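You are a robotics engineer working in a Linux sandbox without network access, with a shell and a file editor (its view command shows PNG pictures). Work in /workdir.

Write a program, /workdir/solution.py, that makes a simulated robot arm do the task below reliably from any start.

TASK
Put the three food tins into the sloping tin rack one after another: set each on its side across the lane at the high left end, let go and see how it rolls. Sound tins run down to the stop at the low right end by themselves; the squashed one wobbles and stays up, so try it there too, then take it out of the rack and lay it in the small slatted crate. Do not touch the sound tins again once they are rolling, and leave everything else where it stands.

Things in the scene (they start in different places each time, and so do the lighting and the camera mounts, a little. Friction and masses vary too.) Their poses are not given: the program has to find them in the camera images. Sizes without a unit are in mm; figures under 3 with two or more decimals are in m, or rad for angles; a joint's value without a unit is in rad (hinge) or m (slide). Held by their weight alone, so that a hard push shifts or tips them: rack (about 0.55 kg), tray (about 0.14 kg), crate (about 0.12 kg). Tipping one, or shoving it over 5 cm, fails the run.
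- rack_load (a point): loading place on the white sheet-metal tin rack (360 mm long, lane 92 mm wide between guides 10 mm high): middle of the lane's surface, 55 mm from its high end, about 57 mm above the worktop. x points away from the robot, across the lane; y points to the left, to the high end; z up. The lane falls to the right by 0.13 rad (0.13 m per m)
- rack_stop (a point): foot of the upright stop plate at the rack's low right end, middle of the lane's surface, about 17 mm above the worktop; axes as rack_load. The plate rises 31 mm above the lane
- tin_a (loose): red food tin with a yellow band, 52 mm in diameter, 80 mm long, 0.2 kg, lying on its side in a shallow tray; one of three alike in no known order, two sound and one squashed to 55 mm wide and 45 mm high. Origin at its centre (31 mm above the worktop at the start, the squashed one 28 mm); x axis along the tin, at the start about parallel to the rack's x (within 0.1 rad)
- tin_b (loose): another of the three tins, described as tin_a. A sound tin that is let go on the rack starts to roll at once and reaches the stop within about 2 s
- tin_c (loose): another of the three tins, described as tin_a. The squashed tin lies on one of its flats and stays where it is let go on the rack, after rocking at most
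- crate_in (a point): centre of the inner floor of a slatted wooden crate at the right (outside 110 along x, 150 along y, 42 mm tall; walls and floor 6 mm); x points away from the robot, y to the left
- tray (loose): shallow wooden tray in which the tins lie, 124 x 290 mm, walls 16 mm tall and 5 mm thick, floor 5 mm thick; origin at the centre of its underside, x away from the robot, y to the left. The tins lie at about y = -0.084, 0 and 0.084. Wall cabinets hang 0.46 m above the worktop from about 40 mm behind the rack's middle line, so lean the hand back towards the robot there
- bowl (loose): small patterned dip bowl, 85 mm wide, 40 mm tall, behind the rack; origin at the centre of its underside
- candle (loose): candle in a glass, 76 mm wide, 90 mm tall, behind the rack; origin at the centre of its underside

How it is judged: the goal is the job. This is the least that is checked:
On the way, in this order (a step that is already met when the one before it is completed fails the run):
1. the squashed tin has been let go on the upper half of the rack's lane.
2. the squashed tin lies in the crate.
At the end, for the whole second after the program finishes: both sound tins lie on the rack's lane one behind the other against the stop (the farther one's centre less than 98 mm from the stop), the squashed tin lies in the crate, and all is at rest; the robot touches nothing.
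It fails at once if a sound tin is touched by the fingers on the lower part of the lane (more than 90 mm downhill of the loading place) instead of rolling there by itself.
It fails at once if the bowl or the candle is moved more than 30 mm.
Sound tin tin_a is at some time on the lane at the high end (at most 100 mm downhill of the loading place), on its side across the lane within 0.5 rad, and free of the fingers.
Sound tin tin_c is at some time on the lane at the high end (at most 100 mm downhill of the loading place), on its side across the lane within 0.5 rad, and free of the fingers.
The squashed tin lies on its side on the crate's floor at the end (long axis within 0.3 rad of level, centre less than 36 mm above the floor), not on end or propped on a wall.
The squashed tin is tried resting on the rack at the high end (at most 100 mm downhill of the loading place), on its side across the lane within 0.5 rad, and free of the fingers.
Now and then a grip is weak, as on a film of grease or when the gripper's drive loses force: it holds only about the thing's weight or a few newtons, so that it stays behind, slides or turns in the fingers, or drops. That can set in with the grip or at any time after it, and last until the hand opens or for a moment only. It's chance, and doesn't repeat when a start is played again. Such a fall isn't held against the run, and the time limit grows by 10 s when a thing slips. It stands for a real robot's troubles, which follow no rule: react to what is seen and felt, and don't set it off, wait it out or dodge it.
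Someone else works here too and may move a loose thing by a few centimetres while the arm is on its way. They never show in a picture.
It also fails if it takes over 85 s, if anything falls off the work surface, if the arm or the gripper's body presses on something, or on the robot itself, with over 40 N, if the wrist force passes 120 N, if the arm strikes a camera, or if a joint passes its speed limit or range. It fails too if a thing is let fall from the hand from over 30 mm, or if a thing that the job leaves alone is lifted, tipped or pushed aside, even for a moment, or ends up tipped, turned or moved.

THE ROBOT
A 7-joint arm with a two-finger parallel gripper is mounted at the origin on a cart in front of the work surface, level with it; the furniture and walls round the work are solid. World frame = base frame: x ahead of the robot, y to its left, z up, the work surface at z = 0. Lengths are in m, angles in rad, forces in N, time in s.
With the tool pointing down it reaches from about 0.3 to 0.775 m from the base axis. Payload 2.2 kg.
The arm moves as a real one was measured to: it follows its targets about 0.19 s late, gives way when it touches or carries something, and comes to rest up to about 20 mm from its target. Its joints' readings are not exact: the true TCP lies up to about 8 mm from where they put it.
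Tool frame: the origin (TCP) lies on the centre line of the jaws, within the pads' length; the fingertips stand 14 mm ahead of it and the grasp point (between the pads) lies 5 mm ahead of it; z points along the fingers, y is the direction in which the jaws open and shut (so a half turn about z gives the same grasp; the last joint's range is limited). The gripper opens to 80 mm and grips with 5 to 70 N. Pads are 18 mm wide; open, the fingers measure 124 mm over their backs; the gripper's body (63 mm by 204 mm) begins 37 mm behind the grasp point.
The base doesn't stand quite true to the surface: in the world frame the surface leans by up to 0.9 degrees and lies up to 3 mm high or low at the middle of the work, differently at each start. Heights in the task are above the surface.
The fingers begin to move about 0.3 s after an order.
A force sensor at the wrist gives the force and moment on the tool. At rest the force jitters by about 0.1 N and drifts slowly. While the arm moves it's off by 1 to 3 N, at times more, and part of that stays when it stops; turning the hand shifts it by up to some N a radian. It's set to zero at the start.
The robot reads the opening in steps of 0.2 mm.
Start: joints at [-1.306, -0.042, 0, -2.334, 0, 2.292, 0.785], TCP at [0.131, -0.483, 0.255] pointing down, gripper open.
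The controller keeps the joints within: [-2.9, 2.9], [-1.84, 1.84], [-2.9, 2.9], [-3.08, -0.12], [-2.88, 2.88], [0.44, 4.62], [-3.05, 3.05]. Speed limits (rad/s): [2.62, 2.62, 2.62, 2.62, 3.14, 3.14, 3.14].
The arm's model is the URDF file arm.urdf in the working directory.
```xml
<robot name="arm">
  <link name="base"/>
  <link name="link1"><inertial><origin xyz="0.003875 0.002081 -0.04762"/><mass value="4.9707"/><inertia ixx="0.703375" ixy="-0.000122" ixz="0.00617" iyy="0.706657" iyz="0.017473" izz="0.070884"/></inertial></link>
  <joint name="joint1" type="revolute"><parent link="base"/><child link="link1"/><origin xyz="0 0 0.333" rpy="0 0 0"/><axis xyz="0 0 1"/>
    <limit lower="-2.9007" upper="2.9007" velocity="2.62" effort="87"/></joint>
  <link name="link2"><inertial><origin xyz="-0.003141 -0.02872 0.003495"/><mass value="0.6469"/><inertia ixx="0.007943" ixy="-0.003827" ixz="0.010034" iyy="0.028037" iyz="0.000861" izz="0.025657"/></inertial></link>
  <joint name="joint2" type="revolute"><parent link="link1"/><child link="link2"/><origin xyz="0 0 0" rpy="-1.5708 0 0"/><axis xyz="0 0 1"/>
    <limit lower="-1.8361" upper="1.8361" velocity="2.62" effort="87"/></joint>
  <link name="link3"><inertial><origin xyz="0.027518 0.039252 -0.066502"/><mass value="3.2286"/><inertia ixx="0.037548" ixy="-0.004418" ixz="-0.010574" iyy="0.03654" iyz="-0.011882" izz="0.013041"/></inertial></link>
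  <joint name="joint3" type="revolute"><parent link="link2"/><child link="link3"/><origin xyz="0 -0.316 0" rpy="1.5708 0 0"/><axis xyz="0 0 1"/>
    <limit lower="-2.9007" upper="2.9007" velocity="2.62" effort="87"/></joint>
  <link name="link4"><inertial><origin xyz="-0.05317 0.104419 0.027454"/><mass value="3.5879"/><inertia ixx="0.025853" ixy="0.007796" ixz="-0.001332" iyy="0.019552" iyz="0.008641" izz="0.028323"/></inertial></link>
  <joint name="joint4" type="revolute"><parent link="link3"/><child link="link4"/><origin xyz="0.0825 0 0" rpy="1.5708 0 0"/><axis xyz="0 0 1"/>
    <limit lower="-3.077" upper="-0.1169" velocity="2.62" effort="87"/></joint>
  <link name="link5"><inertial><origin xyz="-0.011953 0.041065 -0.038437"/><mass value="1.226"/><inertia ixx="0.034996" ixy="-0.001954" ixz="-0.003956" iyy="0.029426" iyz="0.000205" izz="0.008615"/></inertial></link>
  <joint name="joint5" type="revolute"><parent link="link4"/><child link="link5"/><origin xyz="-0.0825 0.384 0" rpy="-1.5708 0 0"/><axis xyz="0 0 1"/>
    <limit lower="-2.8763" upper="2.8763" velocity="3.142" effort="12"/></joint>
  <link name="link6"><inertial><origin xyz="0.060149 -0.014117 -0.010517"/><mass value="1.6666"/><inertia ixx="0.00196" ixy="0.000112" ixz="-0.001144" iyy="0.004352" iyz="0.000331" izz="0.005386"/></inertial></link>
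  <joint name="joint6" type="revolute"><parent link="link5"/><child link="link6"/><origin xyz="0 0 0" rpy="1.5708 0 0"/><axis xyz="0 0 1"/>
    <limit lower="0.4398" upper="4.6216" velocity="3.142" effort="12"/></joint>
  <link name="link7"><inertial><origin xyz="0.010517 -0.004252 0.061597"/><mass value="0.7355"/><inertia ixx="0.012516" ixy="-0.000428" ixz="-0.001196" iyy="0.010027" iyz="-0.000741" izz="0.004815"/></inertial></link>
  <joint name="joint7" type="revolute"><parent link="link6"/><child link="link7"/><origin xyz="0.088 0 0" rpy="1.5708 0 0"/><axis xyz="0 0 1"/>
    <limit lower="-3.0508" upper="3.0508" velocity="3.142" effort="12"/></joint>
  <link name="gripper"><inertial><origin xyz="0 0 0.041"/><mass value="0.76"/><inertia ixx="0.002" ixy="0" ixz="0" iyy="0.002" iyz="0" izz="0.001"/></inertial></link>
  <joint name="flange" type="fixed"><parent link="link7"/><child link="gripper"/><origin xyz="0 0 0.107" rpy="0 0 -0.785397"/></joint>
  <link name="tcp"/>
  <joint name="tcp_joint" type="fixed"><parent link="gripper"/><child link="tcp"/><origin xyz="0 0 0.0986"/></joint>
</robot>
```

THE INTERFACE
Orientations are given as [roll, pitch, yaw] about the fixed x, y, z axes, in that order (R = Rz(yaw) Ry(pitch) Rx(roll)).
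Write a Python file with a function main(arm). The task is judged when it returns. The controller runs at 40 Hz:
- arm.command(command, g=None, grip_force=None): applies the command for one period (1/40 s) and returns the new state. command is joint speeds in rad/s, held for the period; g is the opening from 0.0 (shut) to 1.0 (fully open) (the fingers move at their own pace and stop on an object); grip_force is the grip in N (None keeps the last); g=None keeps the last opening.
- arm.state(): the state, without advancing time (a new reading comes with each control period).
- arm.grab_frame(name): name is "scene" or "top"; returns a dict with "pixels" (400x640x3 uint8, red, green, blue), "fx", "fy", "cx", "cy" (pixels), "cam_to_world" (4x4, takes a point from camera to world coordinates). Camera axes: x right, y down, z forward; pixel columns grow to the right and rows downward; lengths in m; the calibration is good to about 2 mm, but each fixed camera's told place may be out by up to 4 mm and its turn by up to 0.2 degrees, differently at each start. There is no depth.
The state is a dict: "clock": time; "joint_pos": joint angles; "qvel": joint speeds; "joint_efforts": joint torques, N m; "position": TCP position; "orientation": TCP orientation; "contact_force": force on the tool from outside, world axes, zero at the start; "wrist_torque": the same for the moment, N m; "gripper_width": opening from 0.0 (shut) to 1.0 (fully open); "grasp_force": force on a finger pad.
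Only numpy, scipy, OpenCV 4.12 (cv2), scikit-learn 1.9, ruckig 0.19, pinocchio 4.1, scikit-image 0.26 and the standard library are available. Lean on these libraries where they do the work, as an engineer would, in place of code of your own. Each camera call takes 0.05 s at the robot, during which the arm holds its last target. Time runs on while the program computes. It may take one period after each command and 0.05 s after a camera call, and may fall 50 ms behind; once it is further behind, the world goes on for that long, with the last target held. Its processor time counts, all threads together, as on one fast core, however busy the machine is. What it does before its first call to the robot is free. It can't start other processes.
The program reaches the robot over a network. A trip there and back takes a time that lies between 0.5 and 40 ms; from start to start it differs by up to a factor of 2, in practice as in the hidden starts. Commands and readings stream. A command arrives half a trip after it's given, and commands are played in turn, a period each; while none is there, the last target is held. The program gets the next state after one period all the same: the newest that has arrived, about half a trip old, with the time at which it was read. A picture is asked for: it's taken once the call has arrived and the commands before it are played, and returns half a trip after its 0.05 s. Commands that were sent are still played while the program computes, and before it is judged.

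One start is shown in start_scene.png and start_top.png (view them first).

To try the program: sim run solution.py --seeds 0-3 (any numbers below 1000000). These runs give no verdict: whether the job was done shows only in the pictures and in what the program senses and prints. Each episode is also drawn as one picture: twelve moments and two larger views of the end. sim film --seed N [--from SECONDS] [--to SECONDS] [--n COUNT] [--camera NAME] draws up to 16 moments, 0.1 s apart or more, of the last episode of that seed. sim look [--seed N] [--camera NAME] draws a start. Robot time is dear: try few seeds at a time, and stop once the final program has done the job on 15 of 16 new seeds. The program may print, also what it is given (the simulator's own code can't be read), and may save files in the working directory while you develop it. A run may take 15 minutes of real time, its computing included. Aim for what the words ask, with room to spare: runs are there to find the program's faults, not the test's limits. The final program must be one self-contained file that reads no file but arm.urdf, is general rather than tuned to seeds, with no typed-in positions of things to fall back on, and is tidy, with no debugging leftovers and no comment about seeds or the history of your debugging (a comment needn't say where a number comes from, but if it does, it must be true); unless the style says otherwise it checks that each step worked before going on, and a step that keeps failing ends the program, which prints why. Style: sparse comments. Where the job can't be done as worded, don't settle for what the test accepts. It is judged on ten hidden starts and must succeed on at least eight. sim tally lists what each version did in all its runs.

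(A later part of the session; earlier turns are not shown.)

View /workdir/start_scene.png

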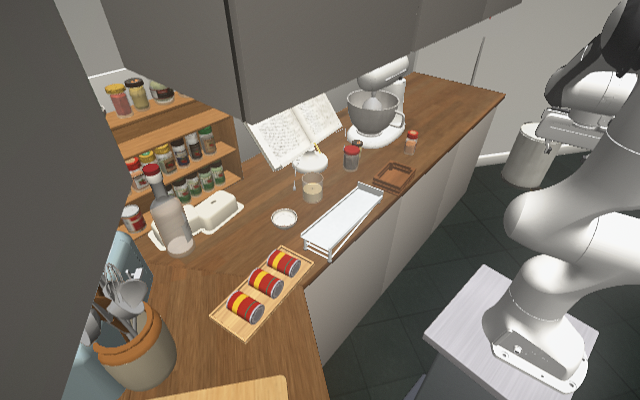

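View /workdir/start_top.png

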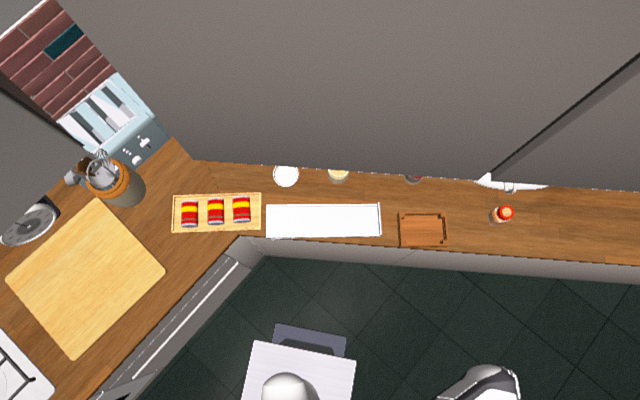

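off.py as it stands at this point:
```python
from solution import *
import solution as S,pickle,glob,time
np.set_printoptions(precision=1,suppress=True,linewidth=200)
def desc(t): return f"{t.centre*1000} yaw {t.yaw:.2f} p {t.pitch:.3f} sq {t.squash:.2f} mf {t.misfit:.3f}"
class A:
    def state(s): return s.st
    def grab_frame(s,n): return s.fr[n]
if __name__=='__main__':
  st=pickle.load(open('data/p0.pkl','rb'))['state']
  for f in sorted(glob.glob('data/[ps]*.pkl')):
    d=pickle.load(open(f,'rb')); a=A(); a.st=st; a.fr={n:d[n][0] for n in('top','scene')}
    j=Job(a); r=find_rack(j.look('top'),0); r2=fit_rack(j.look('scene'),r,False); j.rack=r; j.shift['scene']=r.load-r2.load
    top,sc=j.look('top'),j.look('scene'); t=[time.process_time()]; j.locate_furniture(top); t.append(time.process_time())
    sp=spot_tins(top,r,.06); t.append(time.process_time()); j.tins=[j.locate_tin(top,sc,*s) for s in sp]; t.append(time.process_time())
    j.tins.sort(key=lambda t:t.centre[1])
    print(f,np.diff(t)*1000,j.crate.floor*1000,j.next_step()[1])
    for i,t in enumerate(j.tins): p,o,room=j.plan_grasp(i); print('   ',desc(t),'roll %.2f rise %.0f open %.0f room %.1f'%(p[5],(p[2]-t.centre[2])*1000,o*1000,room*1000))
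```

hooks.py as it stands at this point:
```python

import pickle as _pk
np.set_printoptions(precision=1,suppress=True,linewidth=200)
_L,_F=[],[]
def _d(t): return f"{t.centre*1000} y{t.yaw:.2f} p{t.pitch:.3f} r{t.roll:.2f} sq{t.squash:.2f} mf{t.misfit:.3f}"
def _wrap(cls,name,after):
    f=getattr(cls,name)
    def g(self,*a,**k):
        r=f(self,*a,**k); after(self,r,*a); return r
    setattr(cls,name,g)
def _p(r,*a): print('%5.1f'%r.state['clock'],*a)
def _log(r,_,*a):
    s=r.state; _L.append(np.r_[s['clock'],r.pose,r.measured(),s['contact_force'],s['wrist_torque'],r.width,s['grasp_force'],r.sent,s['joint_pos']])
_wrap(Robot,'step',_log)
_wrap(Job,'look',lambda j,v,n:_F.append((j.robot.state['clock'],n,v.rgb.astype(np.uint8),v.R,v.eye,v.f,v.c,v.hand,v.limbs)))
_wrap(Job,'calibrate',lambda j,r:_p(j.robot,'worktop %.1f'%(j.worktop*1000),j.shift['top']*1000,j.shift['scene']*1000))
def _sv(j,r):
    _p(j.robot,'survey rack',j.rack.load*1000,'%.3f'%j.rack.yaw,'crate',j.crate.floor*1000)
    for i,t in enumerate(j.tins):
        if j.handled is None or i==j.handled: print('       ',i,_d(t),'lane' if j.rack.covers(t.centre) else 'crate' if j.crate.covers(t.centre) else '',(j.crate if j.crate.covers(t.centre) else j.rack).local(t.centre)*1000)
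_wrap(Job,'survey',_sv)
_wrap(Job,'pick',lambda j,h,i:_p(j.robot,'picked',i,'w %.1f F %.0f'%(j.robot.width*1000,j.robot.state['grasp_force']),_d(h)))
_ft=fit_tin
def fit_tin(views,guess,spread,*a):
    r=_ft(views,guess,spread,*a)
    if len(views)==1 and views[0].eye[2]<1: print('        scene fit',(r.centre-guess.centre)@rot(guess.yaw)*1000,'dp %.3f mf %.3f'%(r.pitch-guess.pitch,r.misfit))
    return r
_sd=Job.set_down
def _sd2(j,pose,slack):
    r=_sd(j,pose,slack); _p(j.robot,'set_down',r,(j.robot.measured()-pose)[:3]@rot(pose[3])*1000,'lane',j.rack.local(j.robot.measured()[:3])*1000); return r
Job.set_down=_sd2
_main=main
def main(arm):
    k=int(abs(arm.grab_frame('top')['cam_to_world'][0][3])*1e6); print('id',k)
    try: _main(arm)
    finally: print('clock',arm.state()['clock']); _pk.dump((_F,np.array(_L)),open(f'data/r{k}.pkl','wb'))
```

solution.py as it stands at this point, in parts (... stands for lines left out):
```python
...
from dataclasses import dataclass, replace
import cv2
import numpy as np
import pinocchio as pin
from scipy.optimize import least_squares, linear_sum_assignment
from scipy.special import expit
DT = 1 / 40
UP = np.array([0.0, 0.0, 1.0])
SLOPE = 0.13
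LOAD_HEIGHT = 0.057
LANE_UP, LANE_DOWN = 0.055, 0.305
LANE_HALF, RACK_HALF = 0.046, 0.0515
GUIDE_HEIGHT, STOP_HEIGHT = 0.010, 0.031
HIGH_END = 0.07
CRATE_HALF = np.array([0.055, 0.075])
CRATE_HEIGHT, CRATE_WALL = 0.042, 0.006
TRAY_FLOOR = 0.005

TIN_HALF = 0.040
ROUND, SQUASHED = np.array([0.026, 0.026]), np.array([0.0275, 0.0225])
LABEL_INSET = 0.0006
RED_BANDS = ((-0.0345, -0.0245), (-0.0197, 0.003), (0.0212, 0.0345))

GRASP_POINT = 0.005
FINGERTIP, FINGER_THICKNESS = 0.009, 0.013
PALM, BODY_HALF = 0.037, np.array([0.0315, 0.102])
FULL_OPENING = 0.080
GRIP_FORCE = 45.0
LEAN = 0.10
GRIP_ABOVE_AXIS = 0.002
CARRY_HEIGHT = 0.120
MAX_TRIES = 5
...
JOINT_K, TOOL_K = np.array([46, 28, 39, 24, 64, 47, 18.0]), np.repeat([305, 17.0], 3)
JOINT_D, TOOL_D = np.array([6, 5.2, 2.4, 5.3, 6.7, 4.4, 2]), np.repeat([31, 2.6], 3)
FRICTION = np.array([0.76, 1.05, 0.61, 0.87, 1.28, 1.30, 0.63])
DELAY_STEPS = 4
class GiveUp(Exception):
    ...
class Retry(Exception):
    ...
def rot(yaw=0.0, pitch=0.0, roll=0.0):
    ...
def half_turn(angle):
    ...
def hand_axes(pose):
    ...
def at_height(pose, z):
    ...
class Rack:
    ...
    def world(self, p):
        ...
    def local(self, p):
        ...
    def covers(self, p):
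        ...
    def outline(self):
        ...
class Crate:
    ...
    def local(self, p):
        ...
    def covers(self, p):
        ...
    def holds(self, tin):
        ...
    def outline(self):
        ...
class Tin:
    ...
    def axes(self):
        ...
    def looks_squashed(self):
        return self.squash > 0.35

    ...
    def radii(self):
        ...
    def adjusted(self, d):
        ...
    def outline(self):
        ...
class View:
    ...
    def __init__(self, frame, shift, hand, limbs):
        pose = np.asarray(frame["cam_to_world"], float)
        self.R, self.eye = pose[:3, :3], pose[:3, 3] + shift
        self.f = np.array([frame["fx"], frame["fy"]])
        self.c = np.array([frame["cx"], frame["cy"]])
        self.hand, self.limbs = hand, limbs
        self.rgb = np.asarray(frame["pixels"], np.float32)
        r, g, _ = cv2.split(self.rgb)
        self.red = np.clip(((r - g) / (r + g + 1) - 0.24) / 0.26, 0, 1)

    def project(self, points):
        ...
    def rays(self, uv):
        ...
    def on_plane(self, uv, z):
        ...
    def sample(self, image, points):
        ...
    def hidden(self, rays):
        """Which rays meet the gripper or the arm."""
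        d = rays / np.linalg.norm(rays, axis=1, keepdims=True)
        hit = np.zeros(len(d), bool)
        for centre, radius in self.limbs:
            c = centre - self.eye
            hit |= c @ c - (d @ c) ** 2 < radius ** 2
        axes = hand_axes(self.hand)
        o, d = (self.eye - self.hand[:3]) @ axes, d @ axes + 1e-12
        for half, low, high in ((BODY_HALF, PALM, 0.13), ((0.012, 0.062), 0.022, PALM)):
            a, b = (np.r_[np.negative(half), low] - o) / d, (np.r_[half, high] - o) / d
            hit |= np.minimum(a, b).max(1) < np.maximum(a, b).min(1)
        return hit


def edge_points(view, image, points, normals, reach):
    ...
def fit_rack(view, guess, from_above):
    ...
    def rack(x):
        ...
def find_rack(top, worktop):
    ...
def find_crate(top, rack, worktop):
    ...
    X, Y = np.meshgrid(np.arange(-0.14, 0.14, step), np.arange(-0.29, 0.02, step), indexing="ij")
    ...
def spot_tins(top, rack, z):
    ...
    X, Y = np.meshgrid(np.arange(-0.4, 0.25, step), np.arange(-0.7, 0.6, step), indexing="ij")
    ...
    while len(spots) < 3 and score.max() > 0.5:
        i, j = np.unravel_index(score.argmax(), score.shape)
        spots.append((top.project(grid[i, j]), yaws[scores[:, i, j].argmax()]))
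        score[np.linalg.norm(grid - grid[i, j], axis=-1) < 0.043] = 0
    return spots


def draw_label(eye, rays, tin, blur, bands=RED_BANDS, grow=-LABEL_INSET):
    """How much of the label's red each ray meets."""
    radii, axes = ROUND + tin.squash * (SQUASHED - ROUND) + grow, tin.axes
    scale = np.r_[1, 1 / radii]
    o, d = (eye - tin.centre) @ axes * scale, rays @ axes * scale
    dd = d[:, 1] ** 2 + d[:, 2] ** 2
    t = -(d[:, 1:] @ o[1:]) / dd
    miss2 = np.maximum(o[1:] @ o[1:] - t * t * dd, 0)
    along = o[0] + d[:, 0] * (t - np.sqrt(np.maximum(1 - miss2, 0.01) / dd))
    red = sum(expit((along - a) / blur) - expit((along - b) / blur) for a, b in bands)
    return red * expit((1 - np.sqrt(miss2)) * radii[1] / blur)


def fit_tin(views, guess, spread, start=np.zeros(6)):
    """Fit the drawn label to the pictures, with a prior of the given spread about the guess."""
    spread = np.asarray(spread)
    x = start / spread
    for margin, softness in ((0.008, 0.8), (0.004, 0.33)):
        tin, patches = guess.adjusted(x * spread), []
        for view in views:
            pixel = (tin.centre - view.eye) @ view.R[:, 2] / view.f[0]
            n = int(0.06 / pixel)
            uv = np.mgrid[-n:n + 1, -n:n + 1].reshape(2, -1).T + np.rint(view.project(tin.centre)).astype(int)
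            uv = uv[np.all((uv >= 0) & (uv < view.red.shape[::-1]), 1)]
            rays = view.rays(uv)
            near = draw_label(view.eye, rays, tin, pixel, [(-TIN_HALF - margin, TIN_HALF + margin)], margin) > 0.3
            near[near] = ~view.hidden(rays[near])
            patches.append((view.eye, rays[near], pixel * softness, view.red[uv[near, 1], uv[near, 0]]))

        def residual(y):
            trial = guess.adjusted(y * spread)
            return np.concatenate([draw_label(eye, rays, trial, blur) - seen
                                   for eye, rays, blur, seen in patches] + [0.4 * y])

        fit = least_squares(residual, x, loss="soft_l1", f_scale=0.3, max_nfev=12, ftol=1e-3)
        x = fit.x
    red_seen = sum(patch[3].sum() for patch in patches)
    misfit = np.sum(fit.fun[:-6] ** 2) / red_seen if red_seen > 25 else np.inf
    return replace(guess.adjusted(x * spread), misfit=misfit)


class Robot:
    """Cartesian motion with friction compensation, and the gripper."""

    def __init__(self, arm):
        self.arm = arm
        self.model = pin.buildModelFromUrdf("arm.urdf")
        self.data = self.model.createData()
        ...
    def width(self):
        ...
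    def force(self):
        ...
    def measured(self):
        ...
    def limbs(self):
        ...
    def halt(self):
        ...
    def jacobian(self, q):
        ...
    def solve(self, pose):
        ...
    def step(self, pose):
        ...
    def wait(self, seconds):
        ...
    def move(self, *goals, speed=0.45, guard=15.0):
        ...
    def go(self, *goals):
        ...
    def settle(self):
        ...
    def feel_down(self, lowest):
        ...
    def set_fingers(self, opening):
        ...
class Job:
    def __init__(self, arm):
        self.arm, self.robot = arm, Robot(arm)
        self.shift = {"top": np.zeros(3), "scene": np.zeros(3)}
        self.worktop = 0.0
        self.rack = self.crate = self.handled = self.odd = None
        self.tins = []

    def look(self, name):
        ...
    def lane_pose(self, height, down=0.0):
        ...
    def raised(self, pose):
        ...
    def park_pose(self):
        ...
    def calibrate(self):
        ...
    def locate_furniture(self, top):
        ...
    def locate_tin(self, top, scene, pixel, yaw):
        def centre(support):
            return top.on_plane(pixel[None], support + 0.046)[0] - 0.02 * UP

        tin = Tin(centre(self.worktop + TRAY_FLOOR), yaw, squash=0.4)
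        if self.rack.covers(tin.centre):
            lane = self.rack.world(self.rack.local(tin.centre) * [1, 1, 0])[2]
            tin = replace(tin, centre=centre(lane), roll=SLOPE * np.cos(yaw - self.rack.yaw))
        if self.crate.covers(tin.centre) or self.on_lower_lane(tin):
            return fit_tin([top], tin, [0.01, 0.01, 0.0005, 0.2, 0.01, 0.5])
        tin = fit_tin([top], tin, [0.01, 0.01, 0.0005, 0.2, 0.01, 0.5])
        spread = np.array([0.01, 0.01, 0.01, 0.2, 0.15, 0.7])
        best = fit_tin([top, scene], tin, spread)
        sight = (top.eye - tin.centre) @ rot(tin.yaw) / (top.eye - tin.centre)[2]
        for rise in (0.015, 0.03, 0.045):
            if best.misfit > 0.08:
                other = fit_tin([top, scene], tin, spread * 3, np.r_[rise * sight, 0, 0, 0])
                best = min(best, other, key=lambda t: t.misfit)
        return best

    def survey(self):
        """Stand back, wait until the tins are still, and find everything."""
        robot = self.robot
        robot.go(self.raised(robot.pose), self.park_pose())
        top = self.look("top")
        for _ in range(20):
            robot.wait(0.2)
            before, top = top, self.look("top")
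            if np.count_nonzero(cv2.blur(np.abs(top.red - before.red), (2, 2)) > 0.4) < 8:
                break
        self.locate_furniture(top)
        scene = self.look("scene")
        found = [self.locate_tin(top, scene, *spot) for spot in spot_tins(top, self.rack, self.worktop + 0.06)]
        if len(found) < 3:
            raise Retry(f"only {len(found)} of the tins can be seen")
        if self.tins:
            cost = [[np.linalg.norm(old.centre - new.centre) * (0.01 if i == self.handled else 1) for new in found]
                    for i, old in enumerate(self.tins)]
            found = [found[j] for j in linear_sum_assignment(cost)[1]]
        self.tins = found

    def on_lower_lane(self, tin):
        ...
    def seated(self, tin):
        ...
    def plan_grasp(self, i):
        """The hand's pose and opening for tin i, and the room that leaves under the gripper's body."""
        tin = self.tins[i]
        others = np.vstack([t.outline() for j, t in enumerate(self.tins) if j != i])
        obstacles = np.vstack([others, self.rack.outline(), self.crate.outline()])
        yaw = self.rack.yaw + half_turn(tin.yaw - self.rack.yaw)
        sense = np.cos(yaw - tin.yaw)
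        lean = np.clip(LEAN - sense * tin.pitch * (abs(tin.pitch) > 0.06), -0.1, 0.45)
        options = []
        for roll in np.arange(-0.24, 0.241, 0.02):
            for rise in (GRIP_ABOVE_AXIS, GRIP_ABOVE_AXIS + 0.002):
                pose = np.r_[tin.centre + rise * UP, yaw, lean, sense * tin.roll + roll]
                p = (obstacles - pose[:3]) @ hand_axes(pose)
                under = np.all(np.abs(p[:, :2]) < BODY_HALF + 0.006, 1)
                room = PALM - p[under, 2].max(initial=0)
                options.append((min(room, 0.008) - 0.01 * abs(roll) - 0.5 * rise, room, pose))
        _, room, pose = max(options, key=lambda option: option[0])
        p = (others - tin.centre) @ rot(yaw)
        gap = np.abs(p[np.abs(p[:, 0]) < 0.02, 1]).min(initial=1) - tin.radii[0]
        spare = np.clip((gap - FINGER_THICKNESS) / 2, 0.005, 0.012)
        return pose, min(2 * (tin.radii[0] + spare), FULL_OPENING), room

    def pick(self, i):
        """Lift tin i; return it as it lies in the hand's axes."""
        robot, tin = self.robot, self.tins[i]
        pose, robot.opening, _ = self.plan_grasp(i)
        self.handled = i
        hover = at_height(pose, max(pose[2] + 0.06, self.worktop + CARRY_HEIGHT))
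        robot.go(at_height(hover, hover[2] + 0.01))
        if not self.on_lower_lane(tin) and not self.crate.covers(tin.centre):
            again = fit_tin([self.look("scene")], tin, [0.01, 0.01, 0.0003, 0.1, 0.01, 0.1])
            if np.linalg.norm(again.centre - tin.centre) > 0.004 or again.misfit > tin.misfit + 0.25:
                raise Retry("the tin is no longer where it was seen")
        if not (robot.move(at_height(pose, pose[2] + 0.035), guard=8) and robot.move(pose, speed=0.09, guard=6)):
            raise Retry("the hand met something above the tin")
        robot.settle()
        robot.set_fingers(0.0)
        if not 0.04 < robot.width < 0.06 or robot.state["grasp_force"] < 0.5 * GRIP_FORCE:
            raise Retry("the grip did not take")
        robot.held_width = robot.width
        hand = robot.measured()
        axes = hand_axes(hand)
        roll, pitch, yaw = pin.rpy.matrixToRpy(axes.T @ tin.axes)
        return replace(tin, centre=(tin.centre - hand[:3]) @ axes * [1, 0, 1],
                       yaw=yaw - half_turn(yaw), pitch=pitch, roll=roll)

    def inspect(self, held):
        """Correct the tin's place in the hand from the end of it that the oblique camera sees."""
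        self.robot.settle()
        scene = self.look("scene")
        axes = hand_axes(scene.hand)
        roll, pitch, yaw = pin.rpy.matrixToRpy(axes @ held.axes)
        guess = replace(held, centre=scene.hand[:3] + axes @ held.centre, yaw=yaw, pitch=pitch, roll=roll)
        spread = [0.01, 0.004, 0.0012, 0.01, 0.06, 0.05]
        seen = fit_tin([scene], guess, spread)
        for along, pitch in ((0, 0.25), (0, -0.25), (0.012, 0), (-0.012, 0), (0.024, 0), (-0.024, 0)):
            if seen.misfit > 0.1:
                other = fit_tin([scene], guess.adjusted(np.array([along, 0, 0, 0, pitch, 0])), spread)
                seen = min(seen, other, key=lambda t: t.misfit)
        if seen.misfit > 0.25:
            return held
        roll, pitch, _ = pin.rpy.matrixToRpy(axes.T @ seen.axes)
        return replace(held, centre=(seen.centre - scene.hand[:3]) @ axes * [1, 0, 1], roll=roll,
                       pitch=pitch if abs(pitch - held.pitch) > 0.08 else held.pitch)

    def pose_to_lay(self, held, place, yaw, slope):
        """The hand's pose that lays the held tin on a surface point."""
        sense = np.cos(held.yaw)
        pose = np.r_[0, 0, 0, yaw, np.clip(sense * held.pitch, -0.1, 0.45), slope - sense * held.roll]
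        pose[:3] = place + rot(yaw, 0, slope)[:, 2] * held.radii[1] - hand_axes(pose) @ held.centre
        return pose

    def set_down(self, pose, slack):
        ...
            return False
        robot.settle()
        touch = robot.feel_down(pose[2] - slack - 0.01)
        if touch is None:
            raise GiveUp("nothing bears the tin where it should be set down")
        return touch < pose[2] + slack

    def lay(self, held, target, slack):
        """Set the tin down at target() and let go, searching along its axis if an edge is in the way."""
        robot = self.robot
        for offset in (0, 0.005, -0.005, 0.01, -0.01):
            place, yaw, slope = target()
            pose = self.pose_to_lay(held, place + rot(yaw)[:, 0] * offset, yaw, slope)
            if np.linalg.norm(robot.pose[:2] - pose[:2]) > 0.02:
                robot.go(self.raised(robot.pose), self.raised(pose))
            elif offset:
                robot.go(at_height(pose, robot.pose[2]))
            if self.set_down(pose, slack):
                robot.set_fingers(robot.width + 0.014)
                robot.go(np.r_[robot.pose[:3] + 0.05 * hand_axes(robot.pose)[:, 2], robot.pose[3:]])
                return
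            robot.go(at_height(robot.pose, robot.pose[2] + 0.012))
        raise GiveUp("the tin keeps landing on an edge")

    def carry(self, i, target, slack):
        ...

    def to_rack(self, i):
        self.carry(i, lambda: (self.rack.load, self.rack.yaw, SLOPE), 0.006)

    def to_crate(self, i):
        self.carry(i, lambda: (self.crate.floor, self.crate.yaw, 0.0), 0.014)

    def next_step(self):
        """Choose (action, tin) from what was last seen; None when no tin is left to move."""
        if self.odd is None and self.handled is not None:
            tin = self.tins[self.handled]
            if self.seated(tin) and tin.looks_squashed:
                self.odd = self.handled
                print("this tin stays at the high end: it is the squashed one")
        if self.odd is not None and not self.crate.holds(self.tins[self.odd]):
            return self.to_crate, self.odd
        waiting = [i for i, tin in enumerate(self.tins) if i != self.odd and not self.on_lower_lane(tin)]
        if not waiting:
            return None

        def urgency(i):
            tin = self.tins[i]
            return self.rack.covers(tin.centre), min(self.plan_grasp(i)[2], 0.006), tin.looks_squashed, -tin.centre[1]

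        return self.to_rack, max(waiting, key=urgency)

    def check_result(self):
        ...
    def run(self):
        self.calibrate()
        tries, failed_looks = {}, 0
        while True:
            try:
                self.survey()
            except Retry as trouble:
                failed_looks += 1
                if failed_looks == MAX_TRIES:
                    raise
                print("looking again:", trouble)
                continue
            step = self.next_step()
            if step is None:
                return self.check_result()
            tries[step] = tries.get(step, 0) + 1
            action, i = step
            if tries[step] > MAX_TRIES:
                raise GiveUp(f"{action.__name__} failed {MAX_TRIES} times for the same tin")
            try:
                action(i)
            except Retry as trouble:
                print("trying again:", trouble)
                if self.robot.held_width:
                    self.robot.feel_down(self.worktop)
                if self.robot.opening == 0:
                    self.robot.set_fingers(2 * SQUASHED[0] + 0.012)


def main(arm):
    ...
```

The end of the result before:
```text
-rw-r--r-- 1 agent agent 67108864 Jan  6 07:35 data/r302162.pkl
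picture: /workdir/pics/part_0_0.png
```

```bash
cd /workdir; rm data/r302162.pkl; cat > h.py <<'E'
from off import *
F,L=pickle.load(open('data/e1.pkl','rb'))
ims=[]
def overlay(v,t,n=30,k=10):
    c=np.rint(v.project(t.centre)).astype(int); im=cv2.resize(np.uint8(v.rgb[c[1]-n:c[1]+n,c[0]-n:c[0]+n,::-1]),None,fx=k,fy=k,interpolation=cv2.INTER_NEAREST)
    uv=(np.mgrid[0:2*n*k,0:2*n*k][::-1].reshape(2,-1).T+.5)/k-.5+c-n; r=v.rays(uv)
    for m,col in ((draw_label(v.eye,r,t,.0003)>.5,(0,255,0)),(v.hidden(r),(255,0,0))):
        cv2.drawContours(im,cv2.findContours(np.uint8(m.reshape(2*n*k,-1)),cv2.RETR_LIST,1)[0],-1,col,1)
    return im
if __name__=='__main__':
  for tag,t,s,m,st in F:
    if tag not in('held','open','lift'): continue
    a=A(); a.st=st; a.fr={'top':t,'scene':s}; j=Job(a); j.shift['scene']=np.array([3.7,2.5,5.6])/1000
    v=j.look('scene'); g=Tin(m[:3]+[0,0,.007],m[3],0,m[5],-.2)
    r=fit_tin([v],g,[0.01, 0.004, 0.0012, 0.01, 0.06, 0.05]); print(tag,(r.centre-g.centre)@rot(g.yaw)*1000,desc(r)); ims.append(overlay(v,r))
  cv2.imwrite('pics/z.png',np.hstack(ims))
  d=pickle.load(open('data/p1.pkl','rb')); a,b=[View(f,0,0,0) for f in d['top']]
  m=cv2.blur(np.abs(a.red-b.red),(2,2))>.4; print(m.sum(),a.rgb[m].mean(0))
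E
python3 h.py
```

View /workdir/pics/z.png

View /workdir/pics/part_0_0.png

```text
lift [-3.7 -2.8  0.1] [523.7 375.7 141.5] yaw 0.34 p -0.061 sq -0.20 mf 0.115
held [-2.5 -6.9  0.1] [535.1 111.6 106.6] yaw 0.19 p -0.079 sq -0.19 mf 0.098
open [ -3.5 -12.4   0.1] [526.3 104.8  87.1] yaw 0.19 p -0.067 sq -0.19 mf 0.074
62 [ 8.5  7.8 10.4]
```

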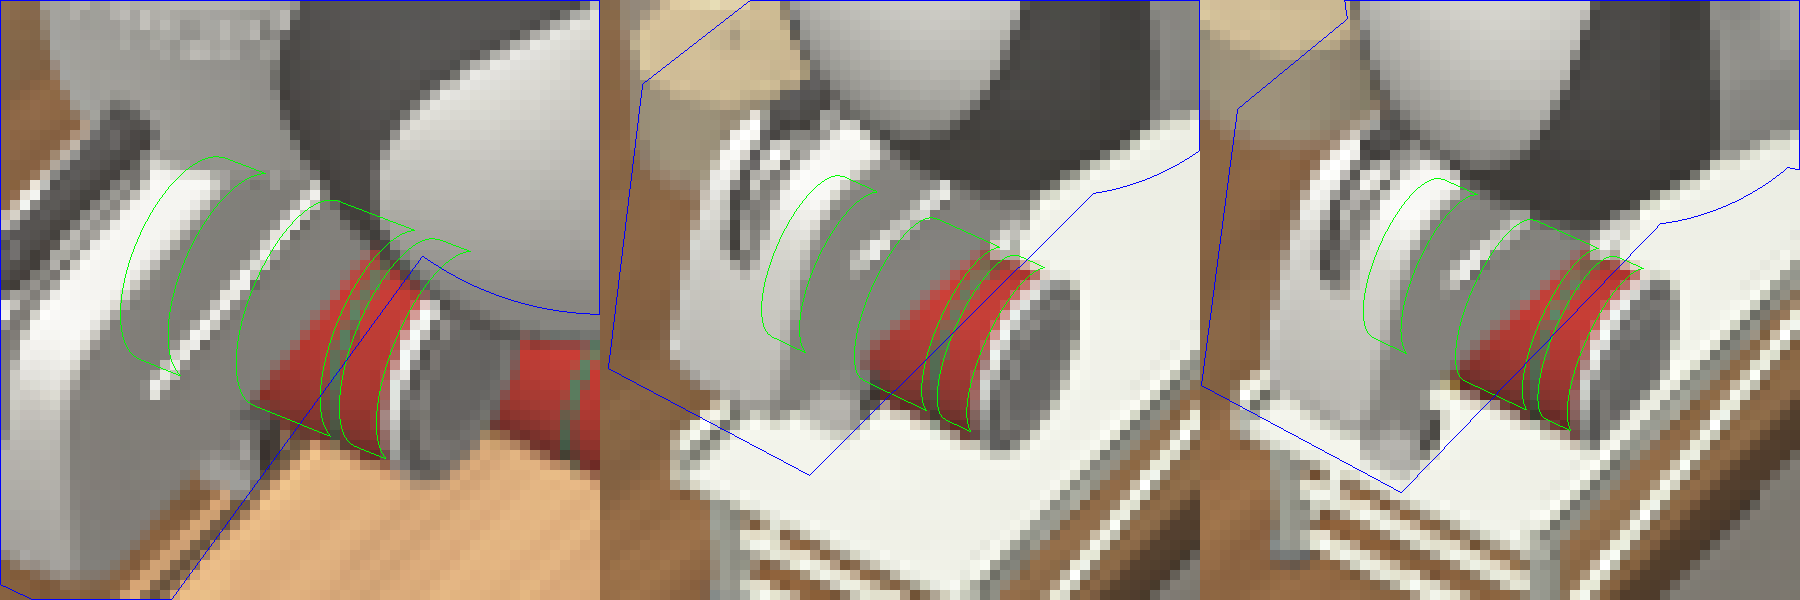

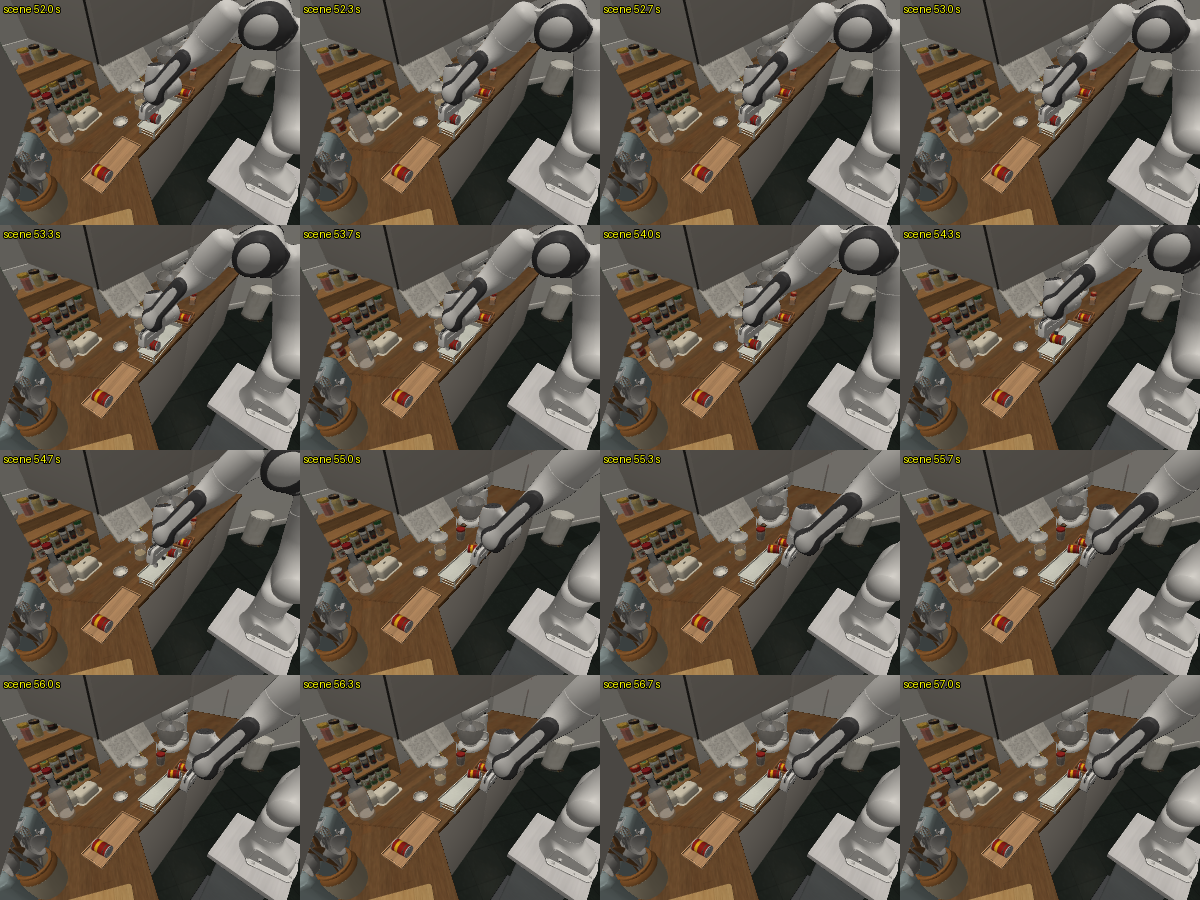

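```bash
cd /workdir; python3 - <<'E'
s=open('solution.py').read()
def R(a,b):
    global s
    assert s.count(a)==1,(a,s.count(a)); s=s.replace(a,b)
R("LABEL_INSET = 0.0006\n","ROUND_LABEL, SQUASHED_LABEL = np.array([0.0251, 0.0249]), np.array([0.0271, 0.0222])\n")
R("grow=-LABEL_INSET","grow=0.0")
R("ROUND + tin.squash * (SQUASHED - ROUND) + grow","ROUND_LABEL + tin.squash * (SQUASHED_LABEL - ROUND_LABEL) + grow")
R("self.squash > 0.35","self.squash > 0.5")
R("(r - g) / (r + g + 1) - 0.24) / 0.26","(r - g) / np.maximum(r + g, 80) - 0.24) / 0.26")
R("((BODY_HALF, PALM, 0.13), ((0.012, 0.062), 0.022, PALM))","(((0.024, BODY_HALF[1]), PALM, 0.13), ((0.012, 0.062), 0.022, PALM))")
a=s.index("def fit_tin"); b=s.index("class Robot")
s=s[:a]+'''def fit_tin(views, guess, spread):
    """Fit the drawn label to the pictures; spread is the prior for Tin.adjusted, 0 fixing a value."""
    scale = np.diag(spread)[:, np.flatnonzero(spread)]
    x = np.zeros(scale.shape[1])
    for margin, softness in ((0.008, 0.8), (0.003, 0.33)):
        tin, patches = guess.adjusted(scale @ x), []
        for view in views:
            pixel = (tin.centre - view.eye) @ view.R[:, 2] / view.f[0]
            n = int(0.06 / pixel)
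            uv = np.mgrid[-n:n + 1, -n:n + 1].reshape(2, -1).T + np.rint(view.project(tin.centre)).astype(int)
            uv = uv[np.all((uv >= 0) & (uv < view.red.shape[::-1]), 1)]
            rays = view.rays(uv)
            near = draw_label(view.eye, rays, tin, pixel, [(-TIN_HALF - margin, TIN_HALF + margin)], margin) > 0.3
            near[near] = ~view.hidden(rays[near])
            patches.append((view.eye, rays[near], pixel * softness, view.red[uv[near, 1], uv[near, 0]]))

        def residual(y):
            trial = guess.adjusted(scale @ y)
            r = np.concatenate([draw_label(eye, rays, trial, blur) - seen for eye, rays, blur, seen in patches])
            return np.r_[0.5 * y, r / (1 + 4 * r * r) ** 0.25]

        fit = least_squares(residual, x, max_nfev=12, ftol=1e-3)
        x = fit.x
    red_seen = sum(patch[3].sum() for patch in patches)
    misfit = np.sum(fit.fun[len(x):] ** 2) / red_seen if red_seen > 25 else np.inf
    return replace(guess.adjusted(scale @ x), misfit=misfit)


'''+s[b:]
a=s.index("        if self.crate.covers(tin.centre) or self.on_lower_lane(tin):"); b=s.index("    def survey")
s=s[:a]+'''        tin = fit_tin([top], tin, [0.01, 0.01, 0, 0.2, 0, 0.3])
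        if self.crate.covers(tin.centre) or self.on_lower_lane(tin):
            return tin
        spread = [0.01, 0.01, 0.01, 0.2, 0.15, 0.7]
        best = fit_tin([top, scene], tin, spread)
        sight = (top.eye - tin.centre) / (top.eye - tin.centre)[2]
        for rise in (0.015, 0.03, 0.045):
            if best.misfit > 0.08:
                other = fit_tin([top, scene], replace(tin, centre=tin.centre + rise * sight), spread)
                best = min(best, other, key=lambda t: t.misfit)
        return best

'''+s[b:]
R("[0.01, 0.01, 0.0003, 0.1, 0.01, 0.1]","[0.01, 0.01, 0, 0.1, 0, 0]")
a=s.index("        spread = [0.01, 0.004, 0.0012"); b=s.index("    def pose_to_lay")
s=s[:a]+'''        seen = fit_tin([scene], guess, [0.01, 0.004, 0.0012, 0, 0, 0])
        if seen.misfit > 0.07:
            starts = [guess.adjusted(np.array([along, 0, 0, 0, pitch, 0]))
                      for along in (-0.012, 0, 0.012) for pitch in (-0.2, 0.2)]
            fits = [fit_tin([scene], start, [0.01, 0.004, 0.002, 0, 0.2, 0]) for start in starts]
            best = min(fits, key=lambda t: t.misfit)
            if best.misfit < 0.6 * seen.misfit:
                seen = best
        if seen.misfit > 0.15:
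            raise Retry("the tin does not lie in the hand as it was gripped")
        _, pitch, _ = pin.rpy.matrixToRpy(axes.T @ seen.axes)
        return replace(held, centre=(seen.centre - scene.hand[:3]) @ axes * [1, 0, 1], pitch=pitch)

'''+s[b:]
a=s.index("    def lay(self"); b=s.index("    def next_step")
s=s[:a]+'''    def let_go(self):
        robot = self.robot
        robot.set_fingers(robot.width + 0.014)
        robot.go(np.r_[robot.pose[:3] + 0.045 * hand_axes(robot.pose)[:, 2], robot.pose[3:]])

    def carry(self, i, place, yaw, slope, slack):
        """Lay tin i on a surface point, trying a little to either side if an edge is in the way."""
        robot = self.robot
        held = self.pick(i)
        robot.go(self.raised(at_height(robot.pose, robot.pose[2] + 0.03)), self.raised(self.lane_pose(0.05)))
        held = self.inspect(held)
        for offset in (0, slack, -slack):
            pose = self.pose_to_lay(held, place + rot(yaw)[:, 0] * offset * 0.8, yaw, slope)
            if offset:
                robot.go(at_height(robot.pose, robot.pose[2] + 0.012))
            robot.go(at_height(pose, robot.pose[2]))
            if self.set_down(pose, slack):
                return self.let_go()
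        raise Retry("the tin keeps landing on an edge")

    def to_rack(self, i):
        self.carry(i, self.rack.load, self.rack.yaw, SLOPE, 0.0065)

    def to_crate(self, i):
        self.carry(i, self.crate.floor, self.crate.yaw, 0.0, 0.012)

    def recover(self):
        """Put back a tin that is still held, and open the hand."""
        robot = self.robot
        if robot.held_width:
            try:
                robot.go(self.raised(robot.pose), self.raised(self.grasp))
                self.set_down(self.grasp, 0.015)
                self.let_go()
            except Retry as trouble:
                print("while putting the tin back:", trouble)
        if robot.opening == 0:
            robot.set_fingers(2 * SQUASHED[0] + 0.012)

'''+s[b:]
R('''                if self.robot.held_width:
                    self.robot.feel_down(self.worktop)
                if self.robot.opening == 0:
                    self.robot.set_fingers(2 * SQUASHED[0] + 0.012)
''','''                self.recover()
''')
R("self.handled = i\n","self.handled, self.grasp = i, pose\n")
R("self.handled = self.odd = None","self.handled = self.grasp = self.odd = None")
R("yaw=yaw - half_turn(yaw), pitch=pitch, roll=roll)","yaw=yaw - half_turn(yaw), pitch=pitch, roll=roll, squash=float(tin.looks_squashed))")
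R("        return best\n","        return best if abs(best.pitch) > 0.06 else replace(best, pitch=0.0)\n")
R("LEAN - sense * tin.pitch * (abs(tin.pitch) > 0.06)","LEAN - sense * tin.pitch")
open('solution.py','w').write(s)
h=open('hooks.py').read()
h=h.replace("v.rgb.astype(np.uint8)","v.rgb[100:380,140:520].astype(np.uint8)").replace("_pk.dump((_F,","_pk.dump((_F[-90:],")
open('hooks.py','w').write(h)
E
sed -i 's/m\[5\],-.2)/m[5],0)/; s/\[0.01, 0.004, 0.0012, 0.01, 0.06, 0.05\]/[0.01,0.004,0.0012,0,0.2,0]/' h.py; python3 h.py; OMP_NUM_THREADS=1 python3 off.py | head -24
```

View /workdir/pics/z.png

```text
lift [-3.9 -2.7  0.1] [523.5 375.7 141.4] yaw 0.33 p -0.059 sq 0.00 mf 0.088
held [-2.9 -6.1  0.3] [534.5 112.3 106.8] yaw 0.19 p -0.080 sq 0.00 mf 0.092
open [ -4.9 -10.    0.6] [524.5 106.8  87.7] yaw 0.19 p -0.042 sq 0.00 mf 0.066
0 [nan nan nan]
data/p0.pkl [66.3 33.4 75.6] [ 578.9 -308.     6. ] 2
    [533.8 292.9  29.3] yaw 0.43 p 0.000 sq -0.34 mf 0.041 roll -0.10 rise 4 open 67 room 2.2
    [512.3 371.   30.3] yaw 0.33 p 0.000 sq -0.14 mf 0.041 roll -0.00 rise 2 open 66 room 10.6
    [502.8 454.   28.1] yaw 0.29 p 0.000 sq 0.92 mf 0.039 roll -0.02 rise 2 open 70 room 9.1
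data/p1.pkl [70.6 29.8 80.1] [ 588.4 -287.2    6. ] 0
    [546.7 303.1  30.7] yaw 0.27 p 0.000 sq 0.81 mf 0.041 roll 0.04 rise 2 open 76 room 9.5
    [529.9 389.9  34.6] yaw 0.32 p 0.000 sq -0.12 mf 0.046 roll 0.02 rise 2 open 68 room 9.2
    [500.5 467.1  36.8] yaw 0.24 p 0.000 sq 0.05 mf 0.045 roll -0.00 rise 2 open 68 room 12.4
data/s273885.pkl [65.5 28.8 77.8] [ 573.5 -286.5    6. ] 2
    [538.9 295.   30.6] yaw 0.33 p 0.000 sq -0.13 mf 0.039 roll -0.08 rise 4 open 70 room 3.8
    [519.6 378.4  30.5] yaw 0.40 p 0.000 sq -0.09 mf 0.037 roll -0.00 rise 2 open 65 room 9.6
    [505.6 458.5  27.8] yaw 0.35 p 0.000 sq 0.85 mf 0.036 roll -0.02 rise 2 open 67 room 8.6
data/s278680.pkl [66.1 28.6 74.8] [ 577.4 -313.6    6. ] 1
    [530.4 309.3  28.4] yaw 0.23 p 0.000 sq 0.84 mf 0.045 roll -0.04 rise 4 open 69 room 4.8
    [513.2 387.8  31.7] yaw 0.24 p 0.000 sq -0.13 mf 0.040 roll -0.00 rise 2 open 65 room 9.7
    [498.9 469.3  31.7] yaw 0.40 p 0.000 sq 0.02 mf 0.039 roll -0.00 rise 2 open 68 room 9.3
data/s283923.pkl [66.5 29.7 68.7] [ 579.3 -315.3    6. ] 2
    [538.3 284.6  31.1] yaw 0.43 p 0.000 sq -0.36 mf 0.036 roll -0.08 rise 4 open 71 room 3.2
    [516.5 366.4  31.8] yaw 0.30 p 0.000 sq -0.17 mf 0.035 roll -0.00 rise 2 open 69 room 10.6
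    [492.2 449.4  29.3] yaw 0.30 p 0.000 sq 0.97 mf 0.037 roll -0.02 rise 2 open 75 room 9.2
data/s284993.pkl [66.8 29.  74.4] [ 586.6 -294.9    6. ] 2
    [535.  300.8  34.1] yaw 0.37 p 0.000 sq -0.16 mf 0.036 roll -0.00 rise 2 open 68 room 9.9
    [526.3 384.6  35.7] yaw 0.35 p 0.000 sq -0.01 mf 0.033 roll -0.00 rise 2 open 67 room 11.6
    [499.1 463.1  34.7] yaw 0.26 p 0.000 sq 0.90 mf 0.035 roll -0.00 rise 2 open 71 room 8.8
/workdir/h.py:18: RuntimeWarning: Mean of empty slice.
  m=cv2.blur(np.abs(a.red-b.red),(2,2))>.4; print(m.sum(),a.rgb[m].mean(0))
numpy/_core/_methods.py:136: RuntimeWarning: invalid value encountered in divide
  ret = um.true_divide(
```

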